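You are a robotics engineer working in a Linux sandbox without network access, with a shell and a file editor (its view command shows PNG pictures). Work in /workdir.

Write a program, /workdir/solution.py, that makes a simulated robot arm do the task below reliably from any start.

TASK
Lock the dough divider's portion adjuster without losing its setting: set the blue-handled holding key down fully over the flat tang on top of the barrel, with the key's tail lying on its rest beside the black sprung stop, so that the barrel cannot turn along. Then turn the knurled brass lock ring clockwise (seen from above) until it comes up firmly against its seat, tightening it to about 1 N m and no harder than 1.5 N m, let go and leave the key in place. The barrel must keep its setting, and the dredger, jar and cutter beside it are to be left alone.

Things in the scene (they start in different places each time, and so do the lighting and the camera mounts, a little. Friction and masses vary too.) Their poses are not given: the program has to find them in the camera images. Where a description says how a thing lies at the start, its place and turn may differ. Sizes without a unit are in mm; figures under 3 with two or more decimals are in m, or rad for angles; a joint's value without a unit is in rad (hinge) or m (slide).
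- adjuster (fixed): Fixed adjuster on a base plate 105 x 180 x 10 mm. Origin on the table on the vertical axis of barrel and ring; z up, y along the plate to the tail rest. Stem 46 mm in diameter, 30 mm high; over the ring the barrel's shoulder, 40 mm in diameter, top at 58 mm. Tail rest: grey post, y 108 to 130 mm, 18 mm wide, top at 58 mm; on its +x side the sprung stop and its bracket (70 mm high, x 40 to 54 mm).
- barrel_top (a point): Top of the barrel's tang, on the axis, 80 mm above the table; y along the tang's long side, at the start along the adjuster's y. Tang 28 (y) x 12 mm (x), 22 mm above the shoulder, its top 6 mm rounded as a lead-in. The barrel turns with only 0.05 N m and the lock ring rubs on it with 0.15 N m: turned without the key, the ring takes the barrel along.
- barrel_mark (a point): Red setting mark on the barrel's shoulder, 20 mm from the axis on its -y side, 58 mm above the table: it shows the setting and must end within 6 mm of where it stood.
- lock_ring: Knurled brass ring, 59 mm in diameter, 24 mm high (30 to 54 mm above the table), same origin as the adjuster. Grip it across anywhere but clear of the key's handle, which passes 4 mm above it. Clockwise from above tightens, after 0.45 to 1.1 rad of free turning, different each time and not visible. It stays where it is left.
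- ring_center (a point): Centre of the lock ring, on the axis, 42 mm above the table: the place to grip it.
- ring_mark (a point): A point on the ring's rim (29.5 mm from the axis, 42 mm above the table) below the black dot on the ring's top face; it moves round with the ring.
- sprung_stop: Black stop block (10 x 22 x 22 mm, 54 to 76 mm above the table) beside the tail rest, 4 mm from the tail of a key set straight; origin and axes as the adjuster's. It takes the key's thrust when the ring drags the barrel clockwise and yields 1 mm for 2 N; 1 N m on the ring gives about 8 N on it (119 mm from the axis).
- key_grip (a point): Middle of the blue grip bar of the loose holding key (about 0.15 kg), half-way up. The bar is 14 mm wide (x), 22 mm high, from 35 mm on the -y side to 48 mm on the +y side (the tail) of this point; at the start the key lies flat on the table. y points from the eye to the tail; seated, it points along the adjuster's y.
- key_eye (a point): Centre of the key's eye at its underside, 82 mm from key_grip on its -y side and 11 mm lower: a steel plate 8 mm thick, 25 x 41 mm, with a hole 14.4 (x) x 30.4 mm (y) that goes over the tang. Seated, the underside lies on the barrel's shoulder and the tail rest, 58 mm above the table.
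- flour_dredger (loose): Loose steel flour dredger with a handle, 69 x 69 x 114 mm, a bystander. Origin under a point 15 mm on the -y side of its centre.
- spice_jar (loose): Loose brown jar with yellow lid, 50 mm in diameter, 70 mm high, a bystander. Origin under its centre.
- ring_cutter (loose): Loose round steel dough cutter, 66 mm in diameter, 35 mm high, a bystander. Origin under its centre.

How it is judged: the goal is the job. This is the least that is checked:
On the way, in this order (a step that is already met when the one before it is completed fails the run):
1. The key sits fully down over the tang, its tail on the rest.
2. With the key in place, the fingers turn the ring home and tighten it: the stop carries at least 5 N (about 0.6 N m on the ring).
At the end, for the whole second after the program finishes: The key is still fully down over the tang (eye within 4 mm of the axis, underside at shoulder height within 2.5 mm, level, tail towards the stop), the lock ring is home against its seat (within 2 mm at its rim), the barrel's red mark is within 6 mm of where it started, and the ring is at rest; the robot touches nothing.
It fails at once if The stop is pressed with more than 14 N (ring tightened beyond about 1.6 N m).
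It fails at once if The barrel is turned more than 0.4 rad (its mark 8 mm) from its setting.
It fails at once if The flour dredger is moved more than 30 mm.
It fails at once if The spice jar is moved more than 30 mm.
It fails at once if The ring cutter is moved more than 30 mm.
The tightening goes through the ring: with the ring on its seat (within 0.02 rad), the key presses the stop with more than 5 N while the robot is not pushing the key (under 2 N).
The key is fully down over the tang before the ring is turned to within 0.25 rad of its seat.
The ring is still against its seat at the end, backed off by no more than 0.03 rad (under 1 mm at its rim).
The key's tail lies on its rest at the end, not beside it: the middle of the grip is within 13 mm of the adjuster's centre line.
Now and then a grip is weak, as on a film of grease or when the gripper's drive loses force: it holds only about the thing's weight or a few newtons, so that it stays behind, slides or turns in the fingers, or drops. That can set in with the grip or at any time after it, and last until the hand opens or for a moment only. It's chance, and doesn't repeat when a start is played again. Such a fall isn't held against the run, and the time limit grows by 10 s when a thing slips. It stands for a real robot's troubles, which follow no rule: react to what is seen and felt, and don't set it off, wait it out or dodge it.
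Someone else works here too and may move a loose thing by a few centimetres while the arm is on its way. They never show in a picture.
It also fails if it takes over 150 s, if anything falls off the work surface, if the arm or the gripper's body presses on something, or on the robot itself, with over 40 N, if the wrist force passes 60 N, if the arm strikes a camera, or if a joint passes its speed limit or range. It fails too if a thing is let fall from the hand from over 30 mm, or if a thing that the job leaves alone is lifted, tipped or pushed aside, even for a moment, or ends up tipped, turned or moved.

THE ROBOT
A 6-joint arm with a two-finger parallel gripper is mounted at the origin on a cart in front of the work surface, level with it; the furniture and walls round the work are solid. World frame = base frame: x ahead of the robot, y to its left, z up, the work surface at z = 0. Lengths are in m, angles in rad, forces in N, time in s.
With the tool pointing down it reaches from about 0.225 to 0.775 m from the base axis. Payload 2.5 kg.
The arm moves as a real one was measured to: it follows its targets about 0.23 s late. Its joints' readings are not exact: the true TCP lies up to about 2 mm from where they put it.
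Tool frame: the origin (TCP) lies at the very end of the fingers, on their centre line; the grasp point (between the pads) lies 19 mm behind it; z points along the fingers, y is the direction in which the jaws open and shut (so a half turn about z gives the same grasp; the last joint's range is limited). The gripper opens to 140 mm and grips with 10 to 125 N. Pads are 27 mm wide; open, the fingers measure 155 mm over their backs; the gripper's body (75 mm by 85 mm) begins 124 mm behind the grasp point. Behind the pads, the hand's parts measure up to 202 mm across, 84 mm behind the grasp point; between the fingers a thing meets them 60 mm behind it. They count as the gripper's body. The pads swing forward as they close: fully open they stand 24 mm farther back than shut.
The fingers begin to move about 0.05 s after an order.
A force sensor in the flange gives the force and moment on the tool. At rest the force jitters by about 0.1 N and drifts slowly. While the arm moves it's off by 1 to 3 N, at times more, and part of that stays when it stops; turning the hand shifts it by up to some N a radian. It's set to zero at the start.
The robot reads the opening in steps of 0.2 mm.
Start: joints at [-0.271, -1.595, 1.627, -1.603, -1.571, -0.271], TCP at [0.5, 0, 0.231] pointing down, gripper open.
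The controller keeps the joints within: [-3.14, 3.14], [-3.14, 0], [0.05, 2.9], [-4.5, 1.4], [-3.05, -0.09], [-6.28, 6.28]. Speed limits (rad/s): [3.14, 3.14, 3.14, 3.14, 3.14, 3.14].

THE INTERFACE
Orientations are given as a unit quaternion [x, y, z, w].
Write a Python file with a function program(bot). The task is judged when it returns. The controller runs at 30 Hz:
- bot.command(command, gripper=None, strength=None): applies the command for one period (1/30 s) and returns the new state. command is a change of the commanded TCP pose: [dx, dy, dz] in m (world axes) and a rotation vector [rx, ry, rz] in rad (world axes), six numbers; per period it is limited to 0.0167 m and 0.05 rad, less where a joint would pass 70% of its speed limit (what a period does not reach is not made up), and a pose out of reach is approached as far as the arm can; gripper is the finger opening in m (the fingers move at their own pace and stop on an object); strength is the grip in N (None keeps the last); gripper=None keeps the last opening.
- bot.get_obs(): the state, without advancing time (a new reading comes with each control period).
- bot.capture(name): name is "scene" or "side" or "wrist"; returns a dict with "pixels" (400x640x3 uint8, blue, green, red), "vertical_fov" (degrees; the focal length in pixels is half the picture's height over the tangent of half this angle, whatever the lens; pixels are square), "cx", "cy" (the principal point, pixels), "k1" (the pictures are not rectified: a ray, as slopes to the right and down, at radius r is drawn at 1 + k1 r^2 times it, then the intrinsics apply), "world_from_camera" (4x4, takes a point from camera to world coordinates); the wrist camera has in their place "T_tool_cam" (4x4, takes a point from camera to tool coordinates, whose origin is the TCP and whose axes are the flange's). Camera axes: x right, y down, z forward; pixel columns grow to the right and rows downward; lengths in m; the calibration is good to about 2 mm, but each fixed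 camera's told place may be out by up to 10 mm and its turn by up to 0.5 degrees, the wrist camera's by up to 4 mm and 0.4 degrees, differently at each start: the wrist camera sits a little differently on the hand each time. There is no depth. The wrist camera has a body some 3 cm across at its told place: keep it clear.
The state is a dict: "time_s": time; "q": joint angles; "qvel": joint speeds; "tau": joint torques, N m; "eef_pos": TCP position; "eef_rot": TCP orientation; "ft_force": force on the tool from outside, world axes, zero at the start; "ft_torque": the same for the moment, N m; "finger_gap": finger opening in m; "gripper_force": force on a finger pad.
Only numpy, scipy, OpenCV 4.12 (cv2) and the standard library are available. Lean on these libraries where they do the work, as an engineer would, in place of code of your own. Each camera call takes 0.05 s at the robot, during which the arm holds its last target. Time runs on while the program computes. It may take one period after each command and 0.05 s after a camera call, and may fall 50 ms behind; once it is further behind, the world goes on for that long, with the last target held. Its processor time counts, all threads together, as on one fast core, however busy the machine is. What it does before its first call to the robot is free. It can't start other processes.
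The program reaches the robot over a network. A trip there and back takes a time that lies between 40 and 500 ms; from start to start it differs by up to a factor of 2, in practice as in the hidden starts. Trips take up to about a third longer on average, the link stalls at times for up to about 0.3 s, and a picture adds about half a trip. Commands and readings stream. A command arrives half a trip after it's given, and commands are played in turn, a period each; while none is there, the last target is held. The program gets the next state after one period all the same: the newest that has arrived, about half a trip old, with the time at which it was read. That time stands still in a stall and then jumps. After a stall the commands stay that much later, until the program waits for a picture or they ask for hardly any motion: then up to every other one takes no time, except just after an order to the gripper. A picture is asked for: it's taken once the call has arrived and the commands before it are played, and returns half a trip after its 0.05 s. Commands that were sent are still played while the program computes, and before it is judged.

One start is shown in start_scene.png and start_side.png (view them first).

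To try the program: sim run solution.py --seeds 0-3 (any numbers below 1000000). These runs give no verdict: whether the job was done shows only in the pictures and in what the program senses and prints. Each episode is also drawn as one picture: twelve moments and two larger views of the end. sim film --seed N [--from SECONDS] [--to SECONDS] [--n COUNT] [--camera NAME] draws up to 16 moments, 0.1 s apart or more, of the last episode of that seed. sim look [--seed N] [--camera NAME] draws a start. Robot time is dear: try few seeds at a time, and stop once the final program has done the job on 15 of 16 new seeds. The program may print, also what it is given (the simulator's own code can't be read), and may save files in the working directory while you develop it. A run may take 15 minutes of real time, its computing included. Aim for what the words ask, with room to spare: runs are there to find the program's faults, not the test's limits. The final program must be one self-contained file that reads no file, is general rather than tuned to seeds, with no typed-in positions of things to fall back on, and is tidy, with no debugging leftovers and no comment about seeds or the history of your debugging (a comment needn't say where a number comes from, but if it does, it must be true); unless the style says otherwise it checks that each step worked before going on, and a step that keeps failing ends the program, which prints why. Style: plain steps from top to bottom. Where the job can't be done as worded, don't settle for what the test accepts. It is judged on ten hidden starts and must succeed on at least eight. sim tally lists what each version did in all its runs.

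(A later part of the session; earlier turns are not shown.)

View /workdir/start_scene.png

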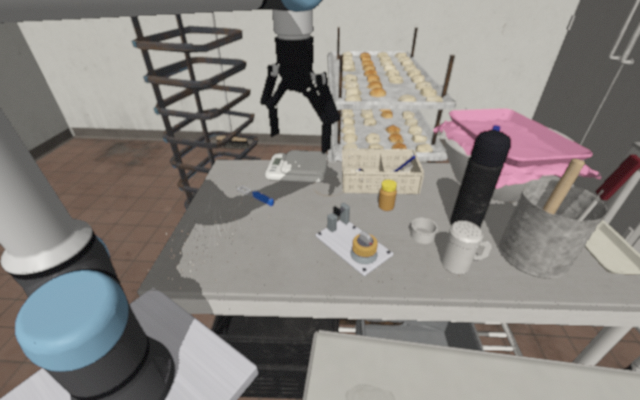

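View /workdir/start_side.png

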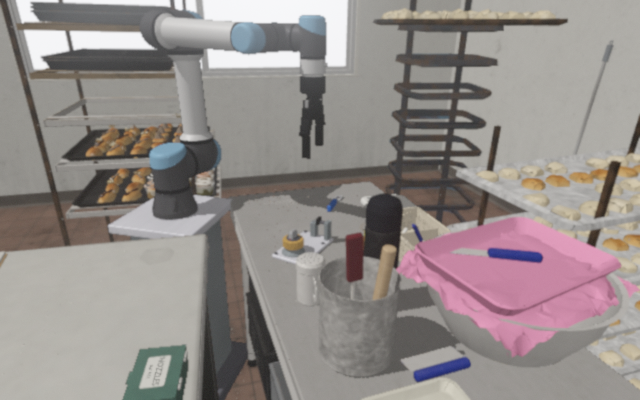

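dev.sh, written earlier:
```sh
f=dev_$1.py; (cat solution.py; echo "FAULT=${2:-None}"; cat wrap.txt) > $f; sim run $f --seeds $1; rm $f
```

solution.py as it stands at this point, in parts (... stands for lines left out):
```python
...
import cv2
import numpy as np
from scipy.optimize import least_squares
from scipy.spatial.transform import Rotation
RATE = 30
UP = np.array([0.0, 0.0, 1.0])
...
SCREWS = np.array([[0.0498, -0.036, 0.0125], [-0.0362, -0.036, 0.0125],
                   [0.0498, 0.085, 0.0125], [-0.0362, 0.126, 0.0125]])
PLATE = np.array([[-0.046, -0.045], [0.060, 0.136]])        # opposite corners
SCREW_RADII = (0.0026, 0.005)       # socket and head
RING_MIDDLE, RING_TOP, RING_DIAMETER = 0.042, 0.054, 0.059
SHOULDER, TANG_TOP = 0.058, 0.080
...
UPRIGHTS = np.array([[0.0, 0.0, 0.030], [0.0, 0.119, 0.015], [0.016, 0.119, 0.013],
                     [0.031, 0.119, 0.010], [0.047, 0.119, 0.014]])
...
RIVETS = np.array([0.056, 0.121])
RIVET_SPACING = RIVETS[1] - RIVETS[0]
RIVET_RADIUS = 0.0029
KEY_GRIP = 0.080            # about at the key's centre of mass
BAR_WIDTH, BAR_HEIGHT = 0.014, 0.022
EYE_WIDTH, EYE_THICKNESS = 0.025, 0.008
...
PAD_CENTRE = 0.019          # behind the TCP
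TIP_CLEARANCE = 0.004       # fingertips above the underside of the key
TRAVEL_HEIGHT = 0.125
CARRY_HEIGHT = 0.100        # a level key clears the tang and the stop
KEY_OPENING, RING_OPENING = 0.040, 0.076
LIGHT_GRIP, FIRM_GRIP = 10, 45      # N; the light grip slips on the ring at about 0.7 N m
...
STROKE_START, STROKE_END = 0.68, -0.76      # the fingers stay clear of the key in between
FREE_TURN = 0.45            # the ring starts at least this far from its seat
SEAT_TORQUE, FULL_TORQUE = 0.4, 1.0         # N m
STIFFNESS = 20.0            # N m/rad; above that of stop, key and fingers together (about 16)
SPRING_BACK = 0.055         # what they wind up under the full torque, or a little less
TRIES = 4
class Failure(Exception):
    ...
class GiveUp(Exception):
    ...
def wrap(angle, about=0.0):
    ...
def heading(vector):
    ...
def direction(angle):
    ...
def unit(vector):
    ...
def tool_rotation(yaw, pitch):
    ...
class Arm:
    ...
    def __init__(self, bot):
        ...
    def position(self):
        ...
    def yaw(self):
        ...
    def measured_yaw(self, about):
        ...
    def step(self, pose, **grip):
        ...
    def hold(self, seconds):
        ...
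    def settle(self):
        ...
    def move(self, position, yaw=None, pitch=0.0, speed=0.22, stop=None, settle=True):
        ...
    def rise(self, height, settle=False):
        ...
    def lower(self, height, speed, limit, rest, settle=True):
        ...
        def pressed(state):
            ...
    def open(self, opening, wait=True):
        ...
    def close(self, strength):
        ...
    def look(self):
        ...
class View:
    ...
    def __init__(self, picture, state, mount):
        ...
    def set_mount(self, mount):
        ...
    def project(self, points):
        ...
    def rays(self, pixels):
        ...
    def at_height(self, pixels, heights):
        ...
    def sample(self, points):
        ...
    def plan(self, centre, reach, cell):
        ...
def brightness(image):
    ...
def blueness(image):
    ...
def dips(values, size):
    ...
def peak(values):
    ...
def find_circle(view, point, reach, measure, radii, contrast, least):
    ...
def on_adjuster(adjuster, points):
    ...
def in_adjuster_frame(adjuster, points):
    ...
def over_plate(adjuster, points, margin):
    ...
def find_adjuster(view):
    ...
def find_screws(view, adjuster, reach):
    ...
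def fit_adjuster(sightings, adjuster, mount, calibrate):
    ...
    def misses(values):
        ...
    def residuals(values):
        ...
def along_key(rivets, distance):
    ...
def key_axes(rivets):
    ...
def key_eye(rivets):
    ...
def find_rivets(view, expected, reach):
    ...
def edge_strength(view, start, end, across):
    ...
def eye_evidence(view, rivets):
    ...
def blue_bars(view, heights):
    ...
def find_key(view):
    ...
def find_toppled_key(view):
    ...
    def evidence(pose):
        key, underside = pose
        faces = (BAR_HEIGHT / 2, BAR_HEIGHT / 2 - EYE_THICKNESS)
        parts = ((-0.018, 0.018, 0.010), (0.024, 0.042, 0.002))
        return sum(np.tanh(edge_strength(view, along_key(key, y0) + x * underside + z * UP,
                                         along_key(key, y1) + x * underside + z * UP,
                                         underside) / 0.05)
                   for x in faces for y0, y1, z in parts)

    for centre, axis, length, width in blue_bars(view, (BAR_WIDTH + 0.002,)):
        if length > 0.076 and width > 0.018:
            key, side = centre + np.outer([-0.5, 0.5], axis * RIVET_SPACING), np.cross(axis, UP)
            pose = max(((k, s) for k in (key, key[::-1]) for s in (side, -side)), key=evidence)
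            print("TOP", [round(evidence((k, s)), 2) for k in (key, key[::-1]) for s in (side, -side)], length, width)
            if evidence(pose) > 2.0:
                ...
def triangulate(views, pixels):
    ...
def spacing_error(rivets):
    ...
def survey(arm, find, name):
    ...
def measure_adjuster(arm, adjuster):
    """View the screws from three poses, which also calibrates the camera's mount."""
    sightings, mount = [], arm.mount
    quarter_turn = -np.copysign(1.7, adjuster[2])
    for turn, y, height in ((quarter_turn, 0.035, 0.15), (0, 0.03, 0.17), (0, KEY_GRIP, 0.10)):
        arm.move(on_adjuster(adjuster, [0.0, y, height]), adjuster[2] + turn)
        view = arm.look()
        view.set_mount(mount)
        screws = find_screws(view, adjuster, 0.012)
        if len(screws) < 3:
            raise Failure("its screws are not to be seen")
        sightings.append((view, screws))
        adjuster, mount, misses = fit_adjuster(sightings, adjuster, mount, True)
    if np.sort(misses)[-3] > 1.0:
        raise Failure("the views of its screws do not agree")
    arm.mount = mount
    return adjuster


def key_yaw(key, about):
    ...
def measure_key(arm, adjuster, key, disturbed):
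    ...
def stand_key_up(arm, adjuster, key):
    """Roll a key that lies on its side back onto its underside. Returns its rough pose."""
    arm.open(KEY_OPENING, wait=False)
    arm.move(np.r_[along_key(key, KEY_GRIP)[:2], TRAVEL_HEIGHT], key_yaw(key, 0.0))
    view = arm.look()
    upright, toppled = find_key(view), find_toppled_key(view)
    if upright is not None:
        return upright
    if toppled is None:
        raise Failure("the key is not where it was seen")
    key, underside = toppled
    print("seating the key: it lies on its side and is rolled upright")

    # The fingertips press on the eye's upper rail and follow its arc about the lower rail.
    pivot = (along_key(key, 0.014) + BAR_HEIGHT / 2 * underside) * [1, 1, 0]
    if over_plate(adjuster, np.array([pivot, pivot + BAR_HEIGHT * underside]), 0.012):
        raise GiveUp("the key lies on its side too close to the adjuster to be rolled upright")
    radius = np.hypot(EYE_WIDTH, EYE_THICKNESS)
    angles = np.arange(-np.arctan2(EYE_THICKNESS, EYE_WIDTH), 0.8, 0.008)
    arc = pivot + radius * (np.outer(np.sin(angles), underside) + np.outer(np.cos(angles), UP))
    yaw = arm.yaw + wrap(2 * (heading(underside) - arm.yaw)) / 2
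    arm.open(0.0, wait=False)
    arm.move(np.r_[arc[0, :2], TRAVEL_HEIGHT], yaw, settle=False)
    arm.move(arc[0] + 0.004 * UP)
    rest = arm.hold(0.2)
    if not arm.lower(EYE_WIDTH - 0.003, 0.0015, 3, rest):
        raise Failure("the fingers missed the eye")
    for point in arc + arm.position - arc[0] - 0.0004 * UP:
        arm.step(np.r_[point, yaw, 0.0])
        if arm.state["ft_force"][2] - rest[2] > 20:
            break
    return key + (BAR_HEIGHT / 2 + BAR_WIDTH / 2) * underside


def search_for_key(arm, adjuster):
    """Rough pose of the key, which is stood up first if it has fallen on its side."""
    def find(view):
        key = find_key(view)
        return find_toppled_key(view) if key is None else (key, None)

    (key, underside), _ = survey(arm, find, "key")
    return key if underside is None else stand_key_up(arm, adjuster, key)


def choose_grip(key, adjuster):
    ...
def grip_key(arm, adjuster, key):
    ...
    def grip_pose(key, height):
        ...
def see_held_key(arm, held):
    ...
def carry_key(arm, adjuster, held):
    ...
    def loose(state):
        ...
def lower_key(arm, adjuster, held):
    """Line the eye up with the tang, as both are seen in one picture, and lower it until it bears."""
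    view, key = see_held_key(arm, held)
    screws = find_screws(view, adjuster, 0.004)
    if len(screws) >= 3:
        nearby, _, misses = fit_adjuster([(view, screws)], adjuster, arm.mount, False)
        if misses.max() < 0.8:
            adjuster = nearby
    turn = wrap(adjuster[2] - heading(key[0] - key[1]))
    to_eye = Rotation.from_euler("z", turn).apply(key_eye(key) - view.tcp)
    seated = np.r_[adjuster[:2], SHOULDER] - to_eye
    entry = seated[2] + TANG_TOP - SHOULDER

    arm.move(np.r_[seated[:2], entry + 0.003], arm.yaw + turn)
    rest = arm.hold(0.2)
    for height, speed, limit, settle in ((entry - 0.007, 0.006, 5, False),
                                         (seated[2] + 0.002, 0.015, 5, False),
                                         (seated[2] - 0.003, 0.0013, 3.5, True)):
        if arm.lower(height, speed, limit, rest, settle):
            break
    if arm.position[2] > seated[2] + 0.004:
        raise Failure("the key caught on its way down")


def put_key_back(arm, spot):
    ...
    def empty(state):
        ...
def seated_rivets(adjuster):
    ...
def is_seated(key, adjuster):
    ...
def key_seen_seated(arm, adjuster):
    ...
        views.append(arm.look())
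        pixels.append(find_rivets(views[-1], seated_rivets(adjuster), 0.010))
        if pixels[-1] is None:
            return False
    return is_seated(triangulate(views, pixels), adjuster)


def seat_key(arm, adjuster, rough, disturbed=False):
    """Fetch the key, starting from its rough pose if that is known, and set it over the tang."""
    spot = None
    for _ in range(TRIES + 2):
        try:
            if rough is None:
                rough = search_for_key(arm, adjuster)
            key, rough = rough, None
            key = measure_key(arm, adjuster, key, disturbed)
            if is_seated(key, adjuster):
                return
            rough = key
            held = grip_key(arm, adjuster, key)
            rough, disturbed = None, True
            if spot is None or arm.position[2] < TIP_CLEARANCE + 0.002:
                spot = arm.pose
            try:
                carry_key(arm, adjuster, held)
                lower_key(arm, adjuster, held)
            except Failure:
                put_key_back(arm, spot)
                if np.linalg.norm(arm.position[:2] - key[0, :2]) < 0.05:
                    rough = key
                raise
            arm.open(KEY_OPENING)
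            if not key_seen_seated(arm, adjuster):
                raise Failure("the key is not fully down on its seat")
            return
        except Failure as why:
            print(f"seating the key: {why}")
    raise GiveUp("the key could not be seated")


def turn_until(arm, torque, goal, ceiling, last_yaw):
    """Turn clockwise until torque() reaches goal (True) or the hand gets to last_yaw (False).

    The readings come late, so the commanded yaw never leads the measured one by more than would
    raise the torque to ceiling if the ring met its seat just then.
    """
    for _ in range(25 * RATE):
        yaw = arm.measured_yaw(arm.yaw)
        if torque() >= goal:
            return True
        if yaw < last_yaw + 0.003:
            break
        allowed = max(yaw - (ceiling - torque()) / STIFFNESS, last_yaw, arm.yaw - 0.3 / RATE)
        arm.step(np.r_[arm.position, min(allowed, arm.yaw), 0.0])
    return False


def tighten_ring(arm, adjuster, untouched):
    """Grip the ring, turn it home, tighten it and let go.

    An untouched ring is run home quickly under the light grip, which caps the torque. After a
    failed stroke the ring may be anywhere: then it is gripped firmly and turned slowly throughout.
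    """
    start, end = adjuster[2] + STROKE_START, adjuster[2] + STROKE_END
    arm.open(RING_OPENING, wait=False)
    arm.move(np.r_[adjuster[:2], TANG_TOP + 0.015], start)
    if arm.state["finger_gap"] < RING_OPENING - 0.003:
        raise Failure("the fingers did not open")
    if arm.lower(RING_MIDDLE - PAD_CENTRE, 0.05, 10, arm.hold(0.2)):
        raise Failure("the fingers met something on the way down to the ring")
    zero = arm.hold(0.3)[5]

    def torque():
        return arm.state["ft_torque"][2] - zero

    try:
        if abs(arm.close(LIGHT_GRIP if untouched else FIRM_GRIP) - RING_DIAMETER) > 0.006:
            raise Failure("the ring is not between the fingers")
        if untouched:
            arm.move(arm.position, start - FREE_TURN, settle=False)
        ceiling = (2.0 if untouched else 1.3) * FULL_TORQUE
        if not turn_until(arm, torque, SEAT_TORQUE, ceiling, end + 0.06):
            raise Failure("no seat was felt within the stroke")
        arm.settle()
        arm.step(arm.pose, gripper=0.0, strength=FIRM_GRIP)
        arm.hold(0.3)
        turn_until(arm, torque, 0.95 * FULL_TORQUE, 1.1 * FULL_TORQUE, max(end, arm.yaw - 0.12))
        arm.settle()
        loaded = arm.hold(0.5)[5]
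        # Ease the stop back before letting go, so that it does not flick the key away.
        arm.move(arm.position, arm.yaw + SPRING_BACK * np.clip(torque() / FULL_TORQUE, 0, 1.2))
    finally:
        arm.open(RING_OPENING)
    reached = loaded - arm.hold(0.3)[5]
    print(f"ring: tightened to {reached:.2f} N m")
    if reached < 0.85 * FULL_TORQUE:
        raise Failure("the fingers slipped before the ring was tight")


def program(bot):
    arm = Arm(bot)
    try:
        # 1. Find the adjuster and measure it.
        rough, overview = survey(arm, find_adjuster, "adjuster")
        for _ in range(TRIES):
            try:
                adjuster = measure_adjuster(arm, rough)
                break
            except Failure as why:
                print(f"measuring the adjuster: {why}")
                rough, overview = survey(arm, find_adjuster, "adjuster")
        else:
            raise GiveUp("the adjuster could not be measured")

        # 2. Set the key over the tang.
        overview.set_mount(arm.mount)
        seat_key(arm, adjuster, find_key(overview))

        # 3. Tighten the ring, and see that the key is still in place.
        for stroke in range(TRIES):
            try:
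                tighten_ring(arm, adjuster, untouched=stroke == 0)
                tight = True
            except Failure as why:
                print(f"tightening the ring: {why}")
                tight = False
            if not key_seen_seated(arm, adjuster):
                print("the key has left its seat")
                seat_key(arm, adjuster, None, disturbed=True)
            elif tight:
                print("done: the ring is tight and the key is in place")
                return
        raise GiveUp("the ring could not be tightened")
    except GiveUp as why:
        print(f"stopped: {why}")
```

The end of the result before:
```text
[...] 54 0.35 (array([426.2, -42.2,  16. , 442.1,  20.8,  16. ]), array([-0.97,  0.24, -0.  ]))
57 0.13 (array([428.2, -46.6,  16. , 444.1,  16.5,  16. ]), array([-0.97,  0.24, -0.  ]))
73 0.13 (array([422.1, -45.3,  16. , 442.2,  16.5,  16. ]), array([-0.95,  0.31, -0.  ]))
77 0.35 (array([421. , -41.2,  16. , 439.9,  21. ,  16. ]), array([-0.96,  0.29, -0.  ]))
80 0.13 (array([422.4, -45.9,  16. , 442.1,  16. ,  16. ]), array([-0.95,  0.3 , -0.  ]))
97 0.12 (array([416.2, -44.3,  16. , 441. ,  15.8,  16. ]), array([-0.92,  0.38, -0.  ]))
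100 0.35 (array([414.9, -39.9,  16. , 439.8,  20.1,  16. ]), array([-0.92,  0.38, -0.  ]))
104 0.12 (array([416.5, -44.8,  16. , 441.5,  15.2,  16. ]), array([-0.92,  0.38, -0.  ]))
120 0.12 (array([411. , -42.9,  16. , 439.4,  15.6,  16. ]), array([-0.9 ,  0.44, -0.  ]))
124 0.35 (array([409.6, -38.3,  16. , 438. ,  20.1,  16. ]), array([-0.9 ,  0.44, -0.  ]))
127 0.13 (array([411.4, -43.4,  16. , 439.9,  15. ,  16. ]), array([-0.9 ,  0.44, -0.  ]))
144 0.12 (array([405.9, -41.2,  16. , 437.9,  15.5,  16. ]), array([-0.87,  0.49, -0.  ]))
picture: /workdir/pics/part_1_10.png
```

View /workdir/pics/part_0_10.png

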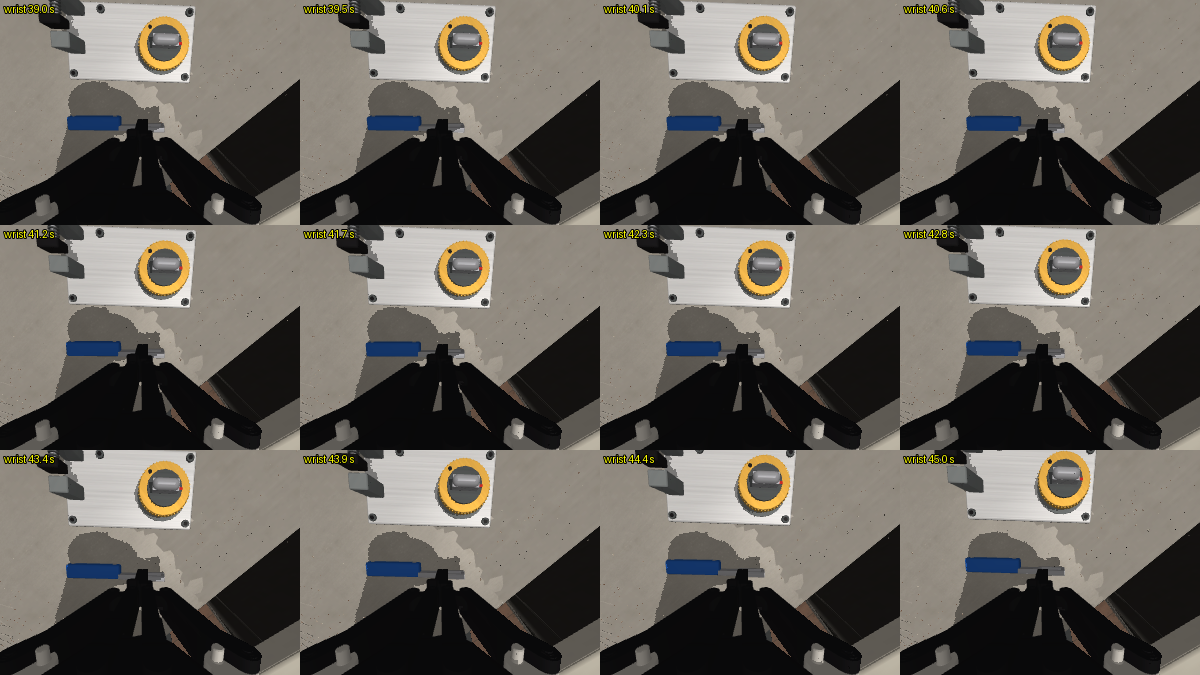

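```bash
cd /workdir; python3 - <<'E'
s=open('solution.py').read()
def rep(a,b):
    global s
    assert s.count(a)==1,a
    s=s.replace(a,b)
def cut(a,b,new):
    global s
    i=s.index(a); j=s.index(b,i); s=s[:i]+new+s[j:]
cut('            print("TOP"','            if evidence(pose)','')
cut("    # The fingertips press on the eye's","def search_for_key",'''    pivot = (along_key(key, 0.014) + BAR_HEIGHT / 2 * underside) * [1, 1, 0]
    if over_plate(adjuster, np.array([pivot, pivot + BAR_HEIGHT * underside]), 0.015):
        raise GiveUp("the key lies on its side too close to the adjuster to be rolled upright")

    # The shut fingertips press on the eye's upper rail and follow it about the lower rail. They
    # lean, so that they bear first on the corner above the pivot (or the key would just slide)
    # and on the rail's other corner once the key has rolled past their lean.
    lean = 0.45
    rolls = np.arange(0.0, 1.1, 0.008)
    past = np.maximum(rolls, lean)
    ahead = EYE_WIDTH * np.sin(rolls) - EYE_THICKNESS * (np.cos(past) - np.cos(lean))
    height = EYE_WIDTH * np.cos(rolls) + EYE_THICKNESS * (np.sin(past) - np.sin(lean))
    arc = pivot + np.outer(ahead, underside) + np.outer(height, UP)
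    yaw = arm.yaw + wrap(2 * (heading(underside) - arm.yaw)) / 2
    pitch = np.copysign(lean, direction(yaw) @ underside)
    arm.open(0.0, wait=False)
    arm.move(np.r_[arc[0, :2], TRAVEL_HEIGHT], yaw, pitch, settle=False)
    arm.move(arc[0] + 0.003 * UP, yaw, pitch)
    rest = arm.hold(0.2)
    if not arm.lower(EYE_WIDTH - 0.004, 0.0018, 3, rest):
        raise Failure("the fingers missed the eye")
    for point in arc + arm.position - arc[0] - 0.0007 * UP:
        arm.step(np.r_[point, yaw, pitch])
        if arm.state["ft_force"][2] - rest[2] > 18:
            break
    return key + (BAR_HEIGHT + BAR_WIDTH) / 2 * underside


''')
open('solution.py','w').write(s)
w=open('wrap.txt').read()
w=w.replace("def program(bot):","""_stand=stand_key_up; _n=[]
def stand_key_up(*a):
    _n.append(1)
    if len(_n)>1: raise GiveUp('test: second roll')
    return _stand(*a)
def program(bot):""",1)
open('wrap.txt','w').write(w)
E
sh dev.sh 9 "('drop',18)" >o2 &  sh dev.sh 10 "('drop',28)" >o3; wait; cat o2 o3
```

```text
seed 9: ran (108.01 s)
  peaks (forces smoothed over 0.04 s; joint_speed as a share of its limit): {'wrist_N': 17.03, 'joint_speed': 0.38}; upsets: ['holding_key was moved 22 mm at 13.6 s']
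  printed:
       seat err mm [-71.3 243.6 -58.  -80.3 242.9 -58. ]
       INJECT drop 26.6583
    seating the key: the grip on the key gave way
    seating the key: it lies on its side and is rolled upright
       seat err mm [-136.4   87.3  -58.   -72.8   35.2  -58. ]
       seat err mm [ 0.2 -0.2  0.2  0.3 -0.2  0.1]
    ring: tightened to 1.07 N m
       seat err mm [ 1.6 -0.2  0.2  3.6 -0.4  0.5]
    done: the ring is tight and the key is in place
       peak Mz 1.10 ring from 88.7 to 100.6
    d/r_062154_191.pkl
seed 9 drawn, picture: /workdir/pics/film_18_9.png
1 run
seed 10: ran (100.69 s, 0.06 s of it while the program computed)
  peaks (forces smoothed over 0.04 s; joint_speed as a share of its limit): {'wrist_N': 14.28, 'joint_speed': 0.52}
  printed:
       seat err mm [-154.5  213.7  -58.  -198.8  196.1  -58. ]
       INJECT drop 24.4417
    seating the key: the grip on the key gave way
    seating the key: it lies on its side and is rolled upright
       seat err mm [-133.3   10.9  -58.  -135.3   11.   -58. ]
       seat err mm [ 0.3  0.1 -0.1  0.3 -0.1  0.1]
    ring: tightened to 1.06 N m
       seat err mm [ 1.5 -0.3  0.1  3.6 -0.3  0. ]
    done: the ring is tight and the key is in place
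       peak Mz 1.00 ring from 81.5 to 93.6
    d/r_062148_906.pkl
seed 10 drawn, picture: /workdir/pics/film_17_10.png
1 run
```

```bash
cd /workdir; python3 - <<'E'
s=open('solution.py').read()
def rep(a,b):
    global s
    assert s.count(a)==1,a
    s=s.replace(a,b)
def cut(a,b,new):
    global s
    i=s.index(a); j=s.index(b,i); s=s[:i]+new+s[j:]
rep('''    """Line the eye up with the tang, as both are seen in one picture, and lower it until it bears."""
''','''    """Line the eye up with the tang, both measured in one picture, and lower it until it bears."""
    # Should the key catch, a light grip lets it slide in the fingers before the force gets high.
    arm.step(arm.pose, gripper=0.0, strength=LIGHT_GRIP)
    arm.hold(0.2)
''')
cut('def seat_key','def turn_until','''def seat_key(arm, adjuster, rough):
    """Fetch the key and set it over the tang. rough is its pose as it lay at the start, or None."""
    spot = None     # where the hand last took the key from the table
    disturbed = rough is None
    for _ in range(TRIES + 2):
        key = held = None
        try:
            if rough is None:
                rough = search_for_key(arm, adjuster)
            key = measure_key(arm, adjuster, rough, disturbed)
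            if is_seated(key, adjuster):
                return
            held = grip_key(arm, adjuster, key)
            if spot is None or key[:, 2].max() < BAR_HEIGHT + 0.001:
                spot = arm.pose
            carry_key(arm, adjuster, held)
            lower_key(arm, adjuster, held)
            arm.open(KEY_OPENING)
            held = None
            if key_seen_seated(arm, adjuster):
                return
            raise Failure("the key is not fully down on its seat")
        except Failure as why:
            print(f"seating the key: {why}")
            if held is not None:
                put_key_back(arm, spot)
            still_there = key is not None and np.linalg.norm((arm.position - key[0])[:2]) < 0.05
            rough, disturbed = key if still_there else None, True
    raise GiveUp("the key could not be seated")


''')
rep('seat_key(arm, adjuster, None, disturbed=True)','seat_key(arm, adjuster, None)')
rep('''    print(f"ring: tightened to {reached:.2f} N m")
    if reached < 0.85 * FULL_TORQUE:
        raise Failure("the fingers slipped before the ring was tight")
''','''    if reached < 0.85 * FULL_TORQUE:
        raise Failure(f"the fingers slipped and held only {reached:.2f} N m")
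    print(f"the ring is tightened to {reached:.2f} N m")
''')
rep('''    print("seating the key: it lies on its side and is rolled upright")

''','''    print("seating the key: it lies on its side")
''')
rep('''        rough, overview = survey(arm, find_adjuster, "adjuster")
        for _ in range(TRIES):
''','''        for _ in range(TRIES):
            rough, overview = survey(arm, find_adjuster, "adjuster")
''')
rep('''{why}")
                rough, overview = survey(arm, find_adjuster, "adjuster")
''','''{why}")
''')
rep('''    quarter_turn = -np''','''    aside = -np'''); rep('((quarter_turn,','((aside,')
open('solution.py','w').write(s)
E
cat solution.py; awk 'length>100' solution.py; python3 -m pyflakes solution.py
```

```text
"""Lock the dough divider's portion adjuster: seat the holding key, then tighten the lock ring.

Everything is measured with the wrist camera: the adjuster by its brass ring and the four screws
of its base plate, the key by the two rivets on its blue bar. Lengths in m, angles in rad.
"""
import cv2
import numpy as np
from scipy.optimize import least_squares
from scipy.spatial.transform import Rotation

RATE = 30
UP = np.array([0.0, 0.0, 1.0])

# Adjuster, in its own frame.
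SCREWS = np.array([[0.0498, -0.036, 0.0125], [-0.0362, -0.036, 0.0125],
                   [0.0498, 0.085, 0.0125], [-0.0362, 0.126, 0.0125]])
PLATE = np.array([[-0.046, -0.045], [0.060, 0.136]])        # opposite corners
SCREW_RADII = (0.0026, 0.005)       # socket and head
RING_MIDDLE, RING_TOP, RING_DIAMETER = 0.042, 0.054, 0.059
SHOULDER, TANG_TOP = 0.058, 0.080
# Circles (x, y, radius) that cover the ring, the tail rest, the stop and its bracket.
UPRIGHTS = np.array([[0.0, 0.0, 0.030], [0.0, 0.119, 0.015], [0.016, 0.119, 0.013],
                     [0.031, 0.119, 0.010], [0.047, 0.119, 0.014]])

# Key: distances from the centre of the eye towards the tail, and the sections of bar and eye.
RIVETS = np.array([0.056, 0.121])
RIVET_SPACING = RIVETS[1] - RIVETS[0]
RIVET_RADIUS = 0.0029
KEY_GRIP = 0.080            # about at the key's centre of mass
BAR_WIDTH, BAR_HEIGHT = 0.014, 0.022
EYE_WIDTH, EYE_THICKNESS = 0.025, 0.008

# Hand.
PAD_CENTRE = 0.019          # behind the TCP
TIP_CLEARANCE = 0.004       # fingertips above the underside of the key
TRAVEL_HEIGHT = 0.125
CARRY_HEIGHT = 0.100        # a level key clears the tang and the stop
KEY_OPENING, RING_OPENING = 0.040, 0.076
LIGHT_GRIP, FIRM_GRIP = 10, 45      # N; the light grip slips on the ring at about 0.7 N m

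# Turning the ring. The hand's yaw is counted from where the jaws are square to the key.
STROKE_START, STROKE_END = 0.68, -0.76      # the fingers stay clear of the key in between
FREE_TURN = 0.45            # the ring starts at least this far from its seat
SEAT_TORQUE, FULL_TORQUE = 0.4, 1.0         # N m
STIFFNESS = 20.0            # N m/rad; above that of stop, key and fingers together (about 16)
SPRING_BACK = 0.055         # what they wind up under the full torque, or a little less

TRIES = 4


class Failure(Exception):
    """One try at a step did not work; the message says why."""


class GiveUp(Exception):
    """The job cannot go on; the message says why."""


def wrap(angle, about=0.0):
    return about + (angle - about + np.pi) % (2 * np.pi) - np.pi


def heading(vector):
    return np.arctan2(vector[1], vector[0])


def direction(angle):
    return np.array([np.cos(angle), np.sin(angle), 0.0])


def unit(vector):
    return vector / np.linalg.norm(vector)


# ---------------------------------------------------------------------------------------- arm

def tool_rotation(yaw, pitch):
    """Fingers down, tool x (the camera's side) heading along yaw and dipped by pitch."""
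    return Rotation.from_euler("ZYX", [yaw, pitch, np.pi])


class Arm:
    """Keeps the commanded pose (x, y, z, yaw, pitch) and the newest state."""

    def __init__(self, bot):
        self.bot = bot
        self.state = bot.get_obs()
        self.pose = np.r_[self.state["eef_pos"], self.measured_yaw(0.0), 0.0]
        self.home = self.position
        self.mount = np.zeros(6)    # correction to the wrist camera's told place and turn

    @property
    def position(self):
        return self.pose[:3].copy()

    @property
    def yaw(self):
        return self.pose[3]

    def measured_yaw(self, about):
        return wrap(heading(Rotation.from_quat(self.state["eef_rot"]).apply([1, 0, 0])), about)

    def step(self, pose, **grip):
        turn = tool_rotation(*pose[3:]) * tool_rotation(*self.pose[3:]).inv()
        self.state = self.bot.command(np.r_[pose[:3] - self.pose[:3], turn.as_rotvec()], **grip)
        self.pose = np.array(pose)

    def hold(self, seconds):
        """Stay put; returns the mean force and moment over that time."""
        readings = []
        for _ in range(round(seconds * RATE)):
            self.step(self.pose)
            readings.append(np.r_[self.state["ft_force"], self.state["ft_torque"]])
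        return np.mean(readings, axis=0)

    def settle(self):
        """Wait until the readings show the arm at its target, or held short of it by a contact."""
        for tick in range(5 * RATE):
            self.step(self.pose)
            slack = 1 if tick < 1.5 * RATE else 10
            if (np.linalg.norm(self.state["eef_pos"] - self.position) < 0.0004 * slack
                    and abs(self.measured_yaw(self.yaw) - self.yaw) < 0.002 * slack
                    and np.abs(self.state["qvel"]).max() < 0.012):
                return
        raise GiveUp("the arm does not reach its target")

    def move(self, position, yaw=None, pitch=0.0, speed=0.22, stop=None, settle=True):
        """Smooth straight move. Returns False if stop(state) cut it short."""
        start = self.pose
        change = np.r_[position, self.yaw if yaw is None else yaw, pitch] - start
        seconds = max(np.linalg.norm(change[:3]) / speed, np.linalg.norm(change[3:]) / 1.2)
        ticks = int(seconds * RATE) + 10
        ramp = np.minimum(np.minimum(np.arange(ticks) + 1, ticks - np.arange(ticks)), 10)
        for share in np.cumsum(ramp) / ramp.sum():
            self.step(start + share * change)
            if stop and stop(self.state):
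                return False
        if settle:
            self.settle()
        return not (stop and stop(self.state))

    def rise(self, height, settle=False):
        if self.pose[2] < height:
            self.move(np.r_[self.pose[:2], height], pitch=self.pose[4], settle=settle)

    def lower(self, height, speed, limit, rest, settle=True):
        """Go down to height unless the upward force passes that at rest by limit. True if so."""
        def pressed(state):
            return state["ft_force"][2] - rest[2] > limit

        if self.move(np.r_[self.pose[:2], height], None, self.pose[4], speed, pressed, settle):
            return False
        # The commands run ahead of the readings: return to the height at which it was felt.
        self.move(np.r_[self.pose[:2], self.state["eef_pos"][2]], pitch=self.pose[4])
        return True

    def open(self, opening, wait=True):
        self.step(self.pose, gripper=opening)
        for _ in range(3 * RATE if wait else 0):
            self.step(self.pose)
            if abs(self.state["finger_gap"] - opening) < 0.002:
                return

    def close(self, strength):
        """Shut the fingers and return the opening at which they stop."""
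        before = self.state["finger_gap"]
        self.step(self.pose, gripper=0.0, strength=strength)
        history = []
        for _ in range(3 * RATE):
            self.step(self.pose)
            now, gap = self.state["time_s"], self.state["finger_gap"]
            history.append((now, gap))
            earlier = [g for t, g in history if t < now - 0.25]
            if earlier and gap < before - 0.003 and abs(earlier[-1] - gap) < 0.0003:
                break
        return self.state["finger_gap"]

    def look(self):
        picture = self.bot.capture("wrist")
        self.step(self.pose)
        return View(picture, self.state, self.mount)


# ------------------------------------------------------------------------------------- vision

class View:
    """A wrist picture together with the pose from which it was taken."""

    def __init__(self, picture, state, mount):
        self.pixels = picture["pixels"]
        self.focal = self.pixels.shape[0] / 2 / np.tan(np.radians(picture["vertical_fov"]) / 2)
        self.centre = np.array([picture["cx"], picture["cy"]])
        self.k1 = picture["k1"]
        self.tool_from_camera = np.asarray(picture["T_tool_cam"])
        self.tcp = np.array(state["eef_pos"])
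        self.tool_axes = Rotation.from_quat(state["eef_rot"]).as_matrix()
        self.set_mount(mount)

    def set_mount(self, mount):
        told = self.tool_from_camera
        self.origin = self.tcp + self.tool_axes @ (told[:3, 3] + mount[:3])
        self.axes = self.tool_axes @ told[:3, :3] @ Rotation.from_rotvec(mount[3:]).as_matrix()

    def project(self, points):
        local = (points - self.origin) @ self.axes
        slopes = local[..., :2] / local[..., 2:]
        stretch = 1 + self.k1 * np.minimum((slopes ** 2).sum(-1, keepdims=True), 2.0)
        return slopes * stretch * self.focal + self.centre

    def rays(self, pixels):
        drawn = slopes = (pixels - self.centre) / self.focal
        for _ in range(5):
            slopes = drawn / (1 + self.k1 * (slopes ** 2).sum(-1, keepdims=True))
        return np.concatenate([slopes, np.ones_like(slopes[..., :1])], -1) @ self.axes.T

    def at_height(self, pixels, heights):
        rays = self.rays(pixels)
        return self.origin + rays * ((heights - self.origin[2]) / rays[:, 2])[:, None]

    def sample(self, points):
        """Colours at a 2-D array of world points."""
        return cv2.remap(self.pixels, self.project(points).astype(np.float32), None,
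                         cv2.INTER_LINEAR, borderMode=cv2.BORDER_REPLICATE)

    def plan(self, centre, reach, cell):
        """The picture redrawn on a level square about centre, and each cell's world point."""
        offsets = np.arange(-round(reach / cell), round(reach / cell) + 1) * cell
        x, y = np.meshgrid(offsets, offsets)
        points = centre + np.dstack([x, y, np.zeros_like(x)])
        return self.sample(points), points


def brightness(image):
    """Log brightness: contrasts are the same in light and in shadow."""
    return np.log(image.astype(np.float32).mean(-1) + 5)


def blueness(image):
    """High on the blue bar and on the black fingers beside it, low on steel."""
    blue, _, red = cv2.split(image.astype(np.float32))
    return 1 - 2 * red / (blue + red + 30)


def dips(values, size):
    """Response to spots, under size cells across, that are lower than all around them."""
    disc = cv2.getStructuringElement(cv2.MORPH_ELLIPSE, (int(size) | 1,) * 2)
    return cv2.GaussianBlur(cv2.morphologyEx(values, cv2.MORPH_BLACKHAT, disc), (0, 0), size / 7)


def peak(values):
    return np.unravel_index(np.argmax(values), values.shape)


def find_circle(view, point, reach, measure, radii, contrast, least):
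    """Pixel of the round dip in measure(colour) within reach of a world point, or None.

    Each place scores by how much of the circles about it has an edge rising outwards. Edges
    stronger than contrast count alike, so that glare and shadows cannot pull the result.
    """
    cell = 0.0003
    half = round(max(radii) / cell) + 5
    image, points = view.plan(point, reach + half * cell, cell)
    values = cv2.GaussianBlur(measure(image), (0, 0), 1.0)
    slopes = np.array(np.gradient(values, cell / 0.001), dtype=np.float32)
    slopes /= np.sqrt((slopes ** 2).sum(0) + contrast ** 2)
    offsets = np.mgrid[-half:half + 1, -half:half + 1] * cell
    radius = np.hypot(*offsets)
    rings = sum(np.exp(-0.5 * ((radius - r) / 0.0004) ** 2) / r for r in radii)
    kernels = offsets / np.maximum(radius, cell) * rings / rings.sum()
    score = sum(cv2.filter2D(slope, -1, kernel) for slope, kernel in zip(slopes, kernels))
    distance = np.linalg.norm(points - point, axis=-1)
    best = peak(score * (distance < reach))
    if score[best] < least or distance[best] > reach - 2 * cell:
        return None
    near = np.linalg.norm(points - points[best], axis=-1) < 0.001
    weight = np.maximum(score - 0.9 * score[best], 0) * near
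    return view.project(np.tensordot(weight, points, 2) / weight.sum())


# The adjuster's pose is (x, y, yaw), yaw being the heading from the tail rest to the axis: the
# tool's yaw when it holds the key in its seat.

def on_adjuster(adjuster, points):
    turn = Rotation.from_euler("z", adjuster[2] + np.pi / 2)
    return turn.apply(points) + [adjuster[0], adjuster[1], 0.0]


def in_adjuster_frame(adjuster, points):
    turn = Rotation.from_euler("z", adjuster[2] + np.pi / 2)
    return turn.inv().apply(points - [adjuster[0], adjuster[1], 0.0])


def over_plate(adjuster, points, margin):
    local = in_adjuster_frame(adjuster, points)[:, :2]
    return ((local > PLATE[0] - margin) & (local < PLATE[1] + margin)).all(axis=1).any()


def find_adjuster(view):
    """Rough pose from a distant view: a brass annulus with the pattern of screws about it."""
    cell = 0.002
    image, points = view.plan(np.r_[view.origin[:2], RING_TOP], 0.4, cell)
    brass = cv2.inRange(cv2.cvtColor(image, cv2.COLOR_BGR2HSV), (12, 90, 35), (28, 255, 255))
    radius = np.hypot(*np.mgrid[-23:24, -23:24]) * cell
    bands = [(radius >= inner) & (radius < outer)
             for inner, outer in ((0.021, 0.029), (0.0, 0.016), (0.038, 0.046))]
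    kernel = sum(sign * band / band.sum() for sign, band in zip((1, -1, -1), bands))
    score = cv2.filter2D(brass.astype(np.float32) / 255, -1, kernel)
    if score.max() < 0.5:
        return None
    centre = points[peak(score)][:2]

    cell, reach = 0.001, 0.14
    image, _ = view.plan(np.r_[centre, SCREWS[0, 2]], reach, cell)
    response = cv2.dilate(dips(brightness(image), 0.014 / cell), np.ones((7, 7)))
    yaws = np.arange(-np.pi, np.pi, 0.01)
    cells = np.array([on_adjuster([reach, reach, yaw], SCREWS) for yaw in yaws]) / cell
    cells = cells.round().astype(int)
    score = np.minimum(response[cells[..., 1], cells[..., 0]], 0.4).sum(1)
    if score.max() < 0.9:
        return None
    best = yaws[score > score.max() - 0.01]
    return np.r_[centre, np.median(wrap(best, yaws[score.argmax()]))]


def find_screws(view, adjuster, reach):
    """(point on the adjuster, pixel) for each screw that can be seen."""
    pixels = [find_circle(view, point, reach, brightness, SCREW_RADII, 0.2, 0.4)
              for point in on_adjuster(adjuster, SCREWS)]
    return [(screw, pixel) for screw, pixel in zip(SCREWS, pixels) if pixel is not None]


def fit_adjuster(sightings, adjuster, mount, calibrate):
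    """Fit the adjuster's pose to (view, screws) pairs, and the camera's mount if calibrate.

    Returns the pose, the mount and each screw's miss in pixels.
    """
    def misses(values):
        rows = []
        for view, screws in sightings:
            view.set_mount(values[3:] if calibrate else mount)
            model, seen = map(np.array, zip(*screws))
            rows.append(view.project(on_adjuster(values[:3], model)) - seen)
        return np.vstack(rows)

    def residuals(values):
        prior = values[3:] / np.repeat([0.004, 0.008], 3) if calibrate else []
        return np.r_[misses(values).ravel() / 0.3, prior]

    start = np.r_[adjuster, mount] if calibrate else adjuster
    values = least_squares(residuals, start, loss="soft_l1", x_scale=0.001).x
    return values[:3], values[3:] if calibrate else mount, np.linalg.norm(misses(values), axis=1)


# The key's pose is the pair of its rivets' world points, the one nearer the eye first.
< truncated lines 355-519 >
...angulate(views, pixels)
    if spacing_error(key) > 0.002 or key[:, 2].min() < BAR_HEIGHT - 0.005:
        raise Failure("the two views of the key do not agree")
    if key[:, 2].max() < BAR_HEIGHT + 0.0025:
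        return views[-1].at_height(pixels[-1], BAR_HEIGHT)
    return key


def stand_key_up(arm, adjuster, key):
    """Roll a key that lies on its side back onto its underside. Returns its rough pose."""
    arm.open(KEY_OPENING, wait=False)
    arm.move(np.r_[along_key(key, KEY_GRIP)[:2], TRAVEL_HEIGHT], key_yaw(key, 0.0))
    view = arm.look()
    upright, toppled = find_key(view), find_toppled_key(view)
    if upright is not None:
        return upright
    if toppled is None:
        raise Failure("the key is not where it was seen")
    key, underside = toppled
    print("seating the key: it lies on its side")
    pivot = (along_key(key, 0.014) + BAR_HEIGHT / 2 * underside) * [1, 1, 0]
    if over_plate(adjuster, np.array([pivot, pivot + BAR_HEIGHT * underside]), 0.015):
        raise GiveUp("the key lies on its side too close to the adjuster to be rolled upright")

    # The shut fingertips press on the eye's upper rail and follow it about the lower rail. They
    # lean, so that they bear first on the corner above the pivot (or the key would just slide)
    # and on the rail's other corner once the key has rolled past their lean.
    lean = 0.45
    rolls = np.arange(0.0, 1.1, 0.008)
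    past = np.maximum(rolls, lean)
    ahead = EYE_WIDTH * np.sin(rolls) - EYE_THICKNESS * (np.cos(past) - np.cos(lean))
    height = EYE_WIDTH * np.cos(rolls) + EYE_THICKNESS * (np.sin(past) - np.sin(lean))
    arc = pivot + np.outer(ahead, underside) + np.outer(height, UP)
    yaw = arm.yaw + wrap(2 * (heading(underside) - arm.yaw)) / 2
    pitch = np.copysign(lean, direction(yaw) @ underside)
    arm.open(0.0, wait=False)
    arm.move(np.r_[arc[0, :2], TRAVEL_HEIGHT], yaw, pitch, settle=False)
    arm.move(arc[0] + 0.003 * UP, yaw, pitch)
    rest = arm.hold(0.2)
    if not arm.lower(EYE_WIDTH - 0.004, 0.0018, 3, rest):
        raise Failure("the fingers missed the eye")
    for point in arc + arm.position - arc[0] - 0.0007 * UP:
        arm.step(np.r_[point, yaw, pitch])
        if arm.state["ft_force"][2] - rest[2] > 18:
            break
    return key + (BAR_HEIGHT + BAR_WIDTH) / 2 * underside


def search_for_key(arm, adjuster):
    """Rough pose of the key, which is stood up first if it has fallen on its side."""
    def find(view):
        key = find_key(view)
        return find_toppled_key(view) if key is None else (key, None)

    (key, underside), _ = survey(arm, find, "key")
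    return key if underside is None else stand_key_up(arm, adjuster, key)


def choose_grip(key, adjuster):
    """Where on the bar the fingers fit best beside the adjuster.

    Returns the distance from the eye, how far down the bar's sides the fingertips may reach, and
    whether the fingers come close to something that stands on the plate.
    """
    across, along, _ = key_axes(key)
    outline = np.array([x * across + y * along for x in (-0.034, -0.02, 0.02, 0.034)
                        for y in (-0.015, 0.0, 0.015)])
    choices = []
    for grip in (KEY_GRIP, 0.07, 0.09, 0.06):
        top = along_key(key, grip)
        fingers = in_adjuster_frame(adjuster, top + outline)[:, :2]
        room = (np.linalg.norm(fingers[:, None] - UPRIGHTS[:, :2], axis=-1) - UPRIGHTS[:, 2]).min()
        depth = BAR_HEIGHT - TIP_CLEARANCE
        if over_plate(adjuster, top + outline, 0.002):
            depth = min(depth, top[2] - SCREWS[0, 2] - 0.001)
        choices.append((min(room, 0.003), depth, grip))
    room, depth, grip = max(choices, key=lambda choice: choice[:2])
    return grip, depth, room < 0.003


def grip_key(arm, adjuster, key):
    """Grip the bar. Returns the rivets' places in the tool frame."""
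    grip, depth, cramped = choose_grip(key, adjuster)

    def grip_pose(key, height):
        _, along, top = key_axes(key)
        tcp = along_key(key, grip) - depth * top
        return tcp + height * UP, key_yaw(key, arm.yaw), np.arcsin(along[2])

    hover = depth + 0.012
    if cramped:
        hover = max(hover, TANG_TOP + 0.005 - grip_pose(key, 0.0)[0][2])
    above, yaw, pitch = grip_pose(key, hover)
    if np.linalg.norm(above[:2] - arm.position[:2]) > 0.008 or abs(yaw - arm.yaw) > 0.15:
        arm.move(np.r_[above[:2], max(above[2], arm.position[2])], yaw, pitch, settle=False)
    arm.move(above, yaw, pitch)

    view = arm.look()
    pixels = find_rivets(view, key, 0.007)
    if pixels is None:
        raise Failure("the key has been moved")
    key = view.at_height(pixels, key[:, 2])
    rest = arm.hold(0.2)
    arm.move(*grip_pose(key, hover - 0.003), settle=False)
    if arm.lower(grip_pose(key, 0.0)[0][2], 0.006 if cramped else 0.03, 8, rest):
        raise Failure("the fingers met something on the way down to the key")

    for _ in range(2):
        gap = arm.close(FIRM_GRIP)
        view = arm.look()
        pixels = find_rivets(view, key, 0.007)
        if (pixels is not None and abs(gap - BAR_WIDTH) < 0.006
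                and arm.state["gripper_force"] > FIRM_GRIP / 2):
            return (view.at_height(pixels, key[:, 2]) - view.tcp) @ view.tool_axes
        print("seating the key: no firm grip on the bar")
        arm.open(KEY_OPENING)
    raise Failure("the key could not be gripped")


def see_held_key(arm, held):
    """Check that the key sits in the hand as it was gripped. Returns the view and the key."""
    view = arm.look()
    expected = view.tcp + held @ view.tool_axes.T
    pixels = find_rivets(view, expected, 0.004)
    if pixels is None or np.abs(pixels - view.project(expected)).max() > 1.2:
        raise Failure("the key has slipped in the fingers")
    return view, view.at_height(pixels, expected[:, 2])


def carry_key(arm, adjuster, held):
    """Lift the key and bring it over its seat."""
    gap = arm.state["finger_gap"]

    def loose(state):
        return state["gripper_force"] < FIRM_GRIP / 2 or abs(state["finger_gap"] - gap) > 0.002

    arm.rise(arm.position[2] + 0.015, settle=True)
    see_held_key(arm, held)
    arm.rise(max(CARRY_HEIGHT, arm.position[2] + 0.03))
    grip = RIVETS[0] + held[0, 0]
    over_seat = on_adjuster(adjuster, [0.0, grip, arm.position[2]])
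    if not arm.move(over_seat, adjuster[2], stop=loose):
        raise Failure("the grip on the key gave way")


def lower_key(arm, adjuster, held):
    """Line the eye up with the tang, both measured in one picture, and lower it until it bears."""
    # Should the key catch, a light grip lets it slide in the fingers before the force gets high.
    arm.step(arm.pose, gripper=0.0, strength=LIGHT_GRIP)
    arm.hold(0.2)
    view, key = see_held_key(arm, held)
    screws = find_screws(view, adjuster, 0.004)
    if len(screws) >= 3:
        nearby, _, misses = fit_adjuster([(view, screws)], adjuster, arm.mount, False)
        if misses.max() < 0.8:
            adjuster = nearby
    turn = wrap(adjuster[2] - heading(key[0] - key[1]))
    to_eye = Rotation.from_euler("z", turn).apply(key_eye(key) - view.tcp)
    seated = np.r_[adjuster[:2], SHOULDER] - to_eye
    entry = seated[2] + TANG_TOP - SHOULDER

    arm.move(np.r_[seated[:2], entry + 0.003], arm.yaw + turn)
    rest = arm.hold(0.2)
    for height, speed, limit, settle in ((entry - 0.007, 0.006, 5, False),
                                         (seated[2] + 0.002, 0.015, 5, False),
                                         (seated[2] - 0.003, 0.0013, 3.5, True)):
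        if arm.lower(height, speed, limit, rest, settle):
            break
    if arm.position[2] > seated[2] + 0.004:
        raise Failure("the key caught on its way down")


def put_key_back(arm, spot):
    """Let go of a key that sits badly in the hand: on the table at the pose spot, if still held."""
    def empty(state):
        return state["finger_gap"] < BAR_WIDTH / 2

    arm.hold(0.3)
    if not empty(arm.state) and np.linalg.norm(arm.position[:2] - spot[:2]) > 0.01:
        arm.rise(TRAVEL_HEIGHT + 0.02)
        arm.move(np.r_[spot[:2], arm.position[2]], spot[3], stop=empty)
    if not empty(arm.state):
        # Under a light grip a tilted key swings level as it meets the table.
        arm.step(arm.pose, gripper=0.0, strength=LIGHT_GRIP)
        rest = arm.hold(0.3)
        slow_from = min(TIP_CLEARANCE + BAR_HEIGHT, arm.position[2])
        if not arm.lower(slow_from, 0.05, 6, rest) and not empty(arm.state):
            arm.lower(TIP_CLEARANCE, 0.004, 4, rest)
    arm.open(KEY_OPENING)


def seated_rivets(adjuster):
    return on_adjuster(adjuster, [[0.0, y, SHOULDER + BAR_HEIGHT] for y in RIVETS])


def is_seated(key, adjuster):
    """Whether the key is down over the tang and level, with its tail over the rest."""
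    error = key - seated_rivets(adjuster)
    return (np.linalg.norm(along_key(key, 0.0)[:2] - adjuster[:2]) < 0.0035
            and np.linalg.norm(error[1, :2]) < 0.009 and np.abs(error[:, 2]).max() < 0.0025)


def key_seen_seated(arm, adjuster):
    """Rise with the hand empty and measure the key on its seat in two views."""
    height = 0.11
    arm.rise(height)
    arm.open(RING_OPENING, wait=False)
    stations = [on_adjuster(adjuster, [0.0, y, height]) for y in (0.10, 0.03)]
    views, pixels = [], []
    for station in sorted(stations, key=lambda p: np.linalg.norm(p - arm.position)):
        arm.move(station, adjuster[2])
        views.append(arm.look())
        pixels.append(find_rivets(views[-1], seated_rivets(adjuster), 0.010))
        if pixels[-1] is None:
            return False
    return is_seated(triangulate(views, pixels), adjuster)


def seat_key(arm, adjuster, rough):
    """Fetch the key and set it over the tang. rough is its pose as it lay at the start, or None."""
    spot = None     # where the hand last took the key from the table
    disturbed = rough is None
    for _ in range(TRIES + 2):
        key = held = None
        try:
            if rough is None:
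                rough = search_for_key(arm, adjuster)
            key = measure_key(arm, adjuster, rough, disturbed)
            if is_seated(key, adjuster):
                return
            held = grip_key(arm, adjuster, key)
            if spot is None or key[:, 2].max() < BAR_HEIGHT + 0.001:
                spot = arm.pose
            carry_key(arm, adjuster, held)
            lower_key(arm, adjuster, held)
            arm.open(KEY_OPENING)
            held = None
            if key_seen_seated(arm, adjuster):
                return
            raise Failure("the key is not fully down on its seat")
        except Failure as why:
            print(f"seating the key: {why}")
            if held is not None:
                put_key_back(arm, spot)
            still_there = key is not None and np.linalg.norm((arm.position - key[0])[:2]) < 0.05
            rough, disturbed = key if still_there else None, True
    raise GiveUp("the key could not be seated")


def turn_until(arm, torque, goal, ceiling, last_yaw):
    """Turn clockwise until torque() reaches goal (True) or the hand gets to last_yaw (False).

    The readings come late, so the commanded yaw never leads the measured one by more than would
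    raise the torque to ceiling if the ring met its seat just then.
    """
    for _ in range(25 * RATE):
        yaw = arm.measured_yaw(arm.yaw)
        if torque() >= goal:
            return True
        if yaw < last_yaw + 0.003:
            break
        allowed = max(yaw - (ceiling - torque()) / STIFFNESS, last_yaw, arm.yaw - 0.3 / RATE)
        arm.step(np.r_[arm.position, min(allowed, arm.yaw), 0.0])
    return False


def tighten_ring(arm, adjuster, untouched):
    """Grip the ring, turn it home, tighten it and let go.

    An untouched ring is run home quickly under the light grip, which caps the torque. After a
    failed stroke the ring may be anywhere: then it is gripped firmly and turned slowly throughout.
    """
    start, end = adjuster[2] + STROKE_START, adjuster[2] + STROKE_END
    arm.open(RING_OPENING, wait=False)
    arm.move(np.r_[adjuster[:2], TANG_TOP + 0.015], start)
    if arm.state["finger_gap"] < RING_OPENING - 0.003:
        raise Failure("the fingers did not open")
    if arm.lower(RING_MIDDLE - PAD_CENTRE, 0.05, 10, arm.hold(0.2)):
        raise Failure("the fingers met something on the way down to the ring")
    zero = arm.hold(0.3)[5]

    def torque():
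        return arm.state["ft_torque"][2] - zero

    try:
        if abs(arm.close(LIGHT_GRIP if untouched else FIRM_GRIP) - RING_DIAMETER) > 0.006:
            raise Failure("the ring is not between the fingers")
        if untouched:
            arm.move(arm.position, start - FREE_TURN, settle=False)
        ceiling = (2.0 if untouched else 1.3) * FULL_TORQUE
        if not turn_until(arm, torque, SEAT_TORQUE, ceiling, end + 0.06):
            raise Failure("no seat was felt within the stroke")
        arm.settle()
        arm.step(arm.pose, gripper=0.0, strength=FIRM_GRIP)
        arm.hold(0.3)
        turn_until(arm, torque, 0.95 * FULL_TORQUE, 1.1 * FULL_TORQUE, max(end, arm.yaw - 0.12))
        arm.settle()
        loaded = arm.hold(0.5)[5]
        # Ease the stop back before letting go, so that it does not flick the key away.
        arm.move(arm.position, arm.yaw + SPRING_BACK * np.clip(torque() / FULL_TORQUE, 0, 1.2))
    finally:
        arm.open(RING_OPENING)
    reached = loaded - arm.hold(0.3)[5]
    if reached < 0.85 * FULL_TORQUE:
        raise Failure(f"the fingers slipped and held only {reached:.2f} N m")
    print(f"the ring is tightened to {reached:.2f} N m")


def program(bot):
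    arm = Arm(bot)
    try:
        # 1. Find the adjuster and measure it.
        for _ in range(TRIES):
            rough, overview = survey(arm, find_adjuster, "adjuster")
            try:
                adjuster = measure_adjuster(arm, rough)
                break
            except Failure as why:
                print(f"measuring the adjuster: {why}")
        else:
            raise GiveUp("the adjuster could not be measured")

        # 2. Set the key over the tang.
        overview.set_mount(arm.mount)
        seat_key(arm, adjuster, find_key(overview))

        # 3. Tighten the ring, and see that the key is still in place.
        for stroke in range(TRIES):
            try:
                tighten_ring(arm, adjuster, untouched=stroke == 0)
                tight = True
            except Failure as why:
                print(f"tightening the ring: {why}")
                tight = False
            if not key_seen_seated(arm, adjuster):
                print("the key has left its seat")
                seat_key(arm, adjuster, None)
            elif tight:
                print("done: the ring is tight and the key is in place")
                return
        raise GiveUp("the ring could not be tightened")
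    except GiveUp as why:
        print(f"stopped: {why}")
```

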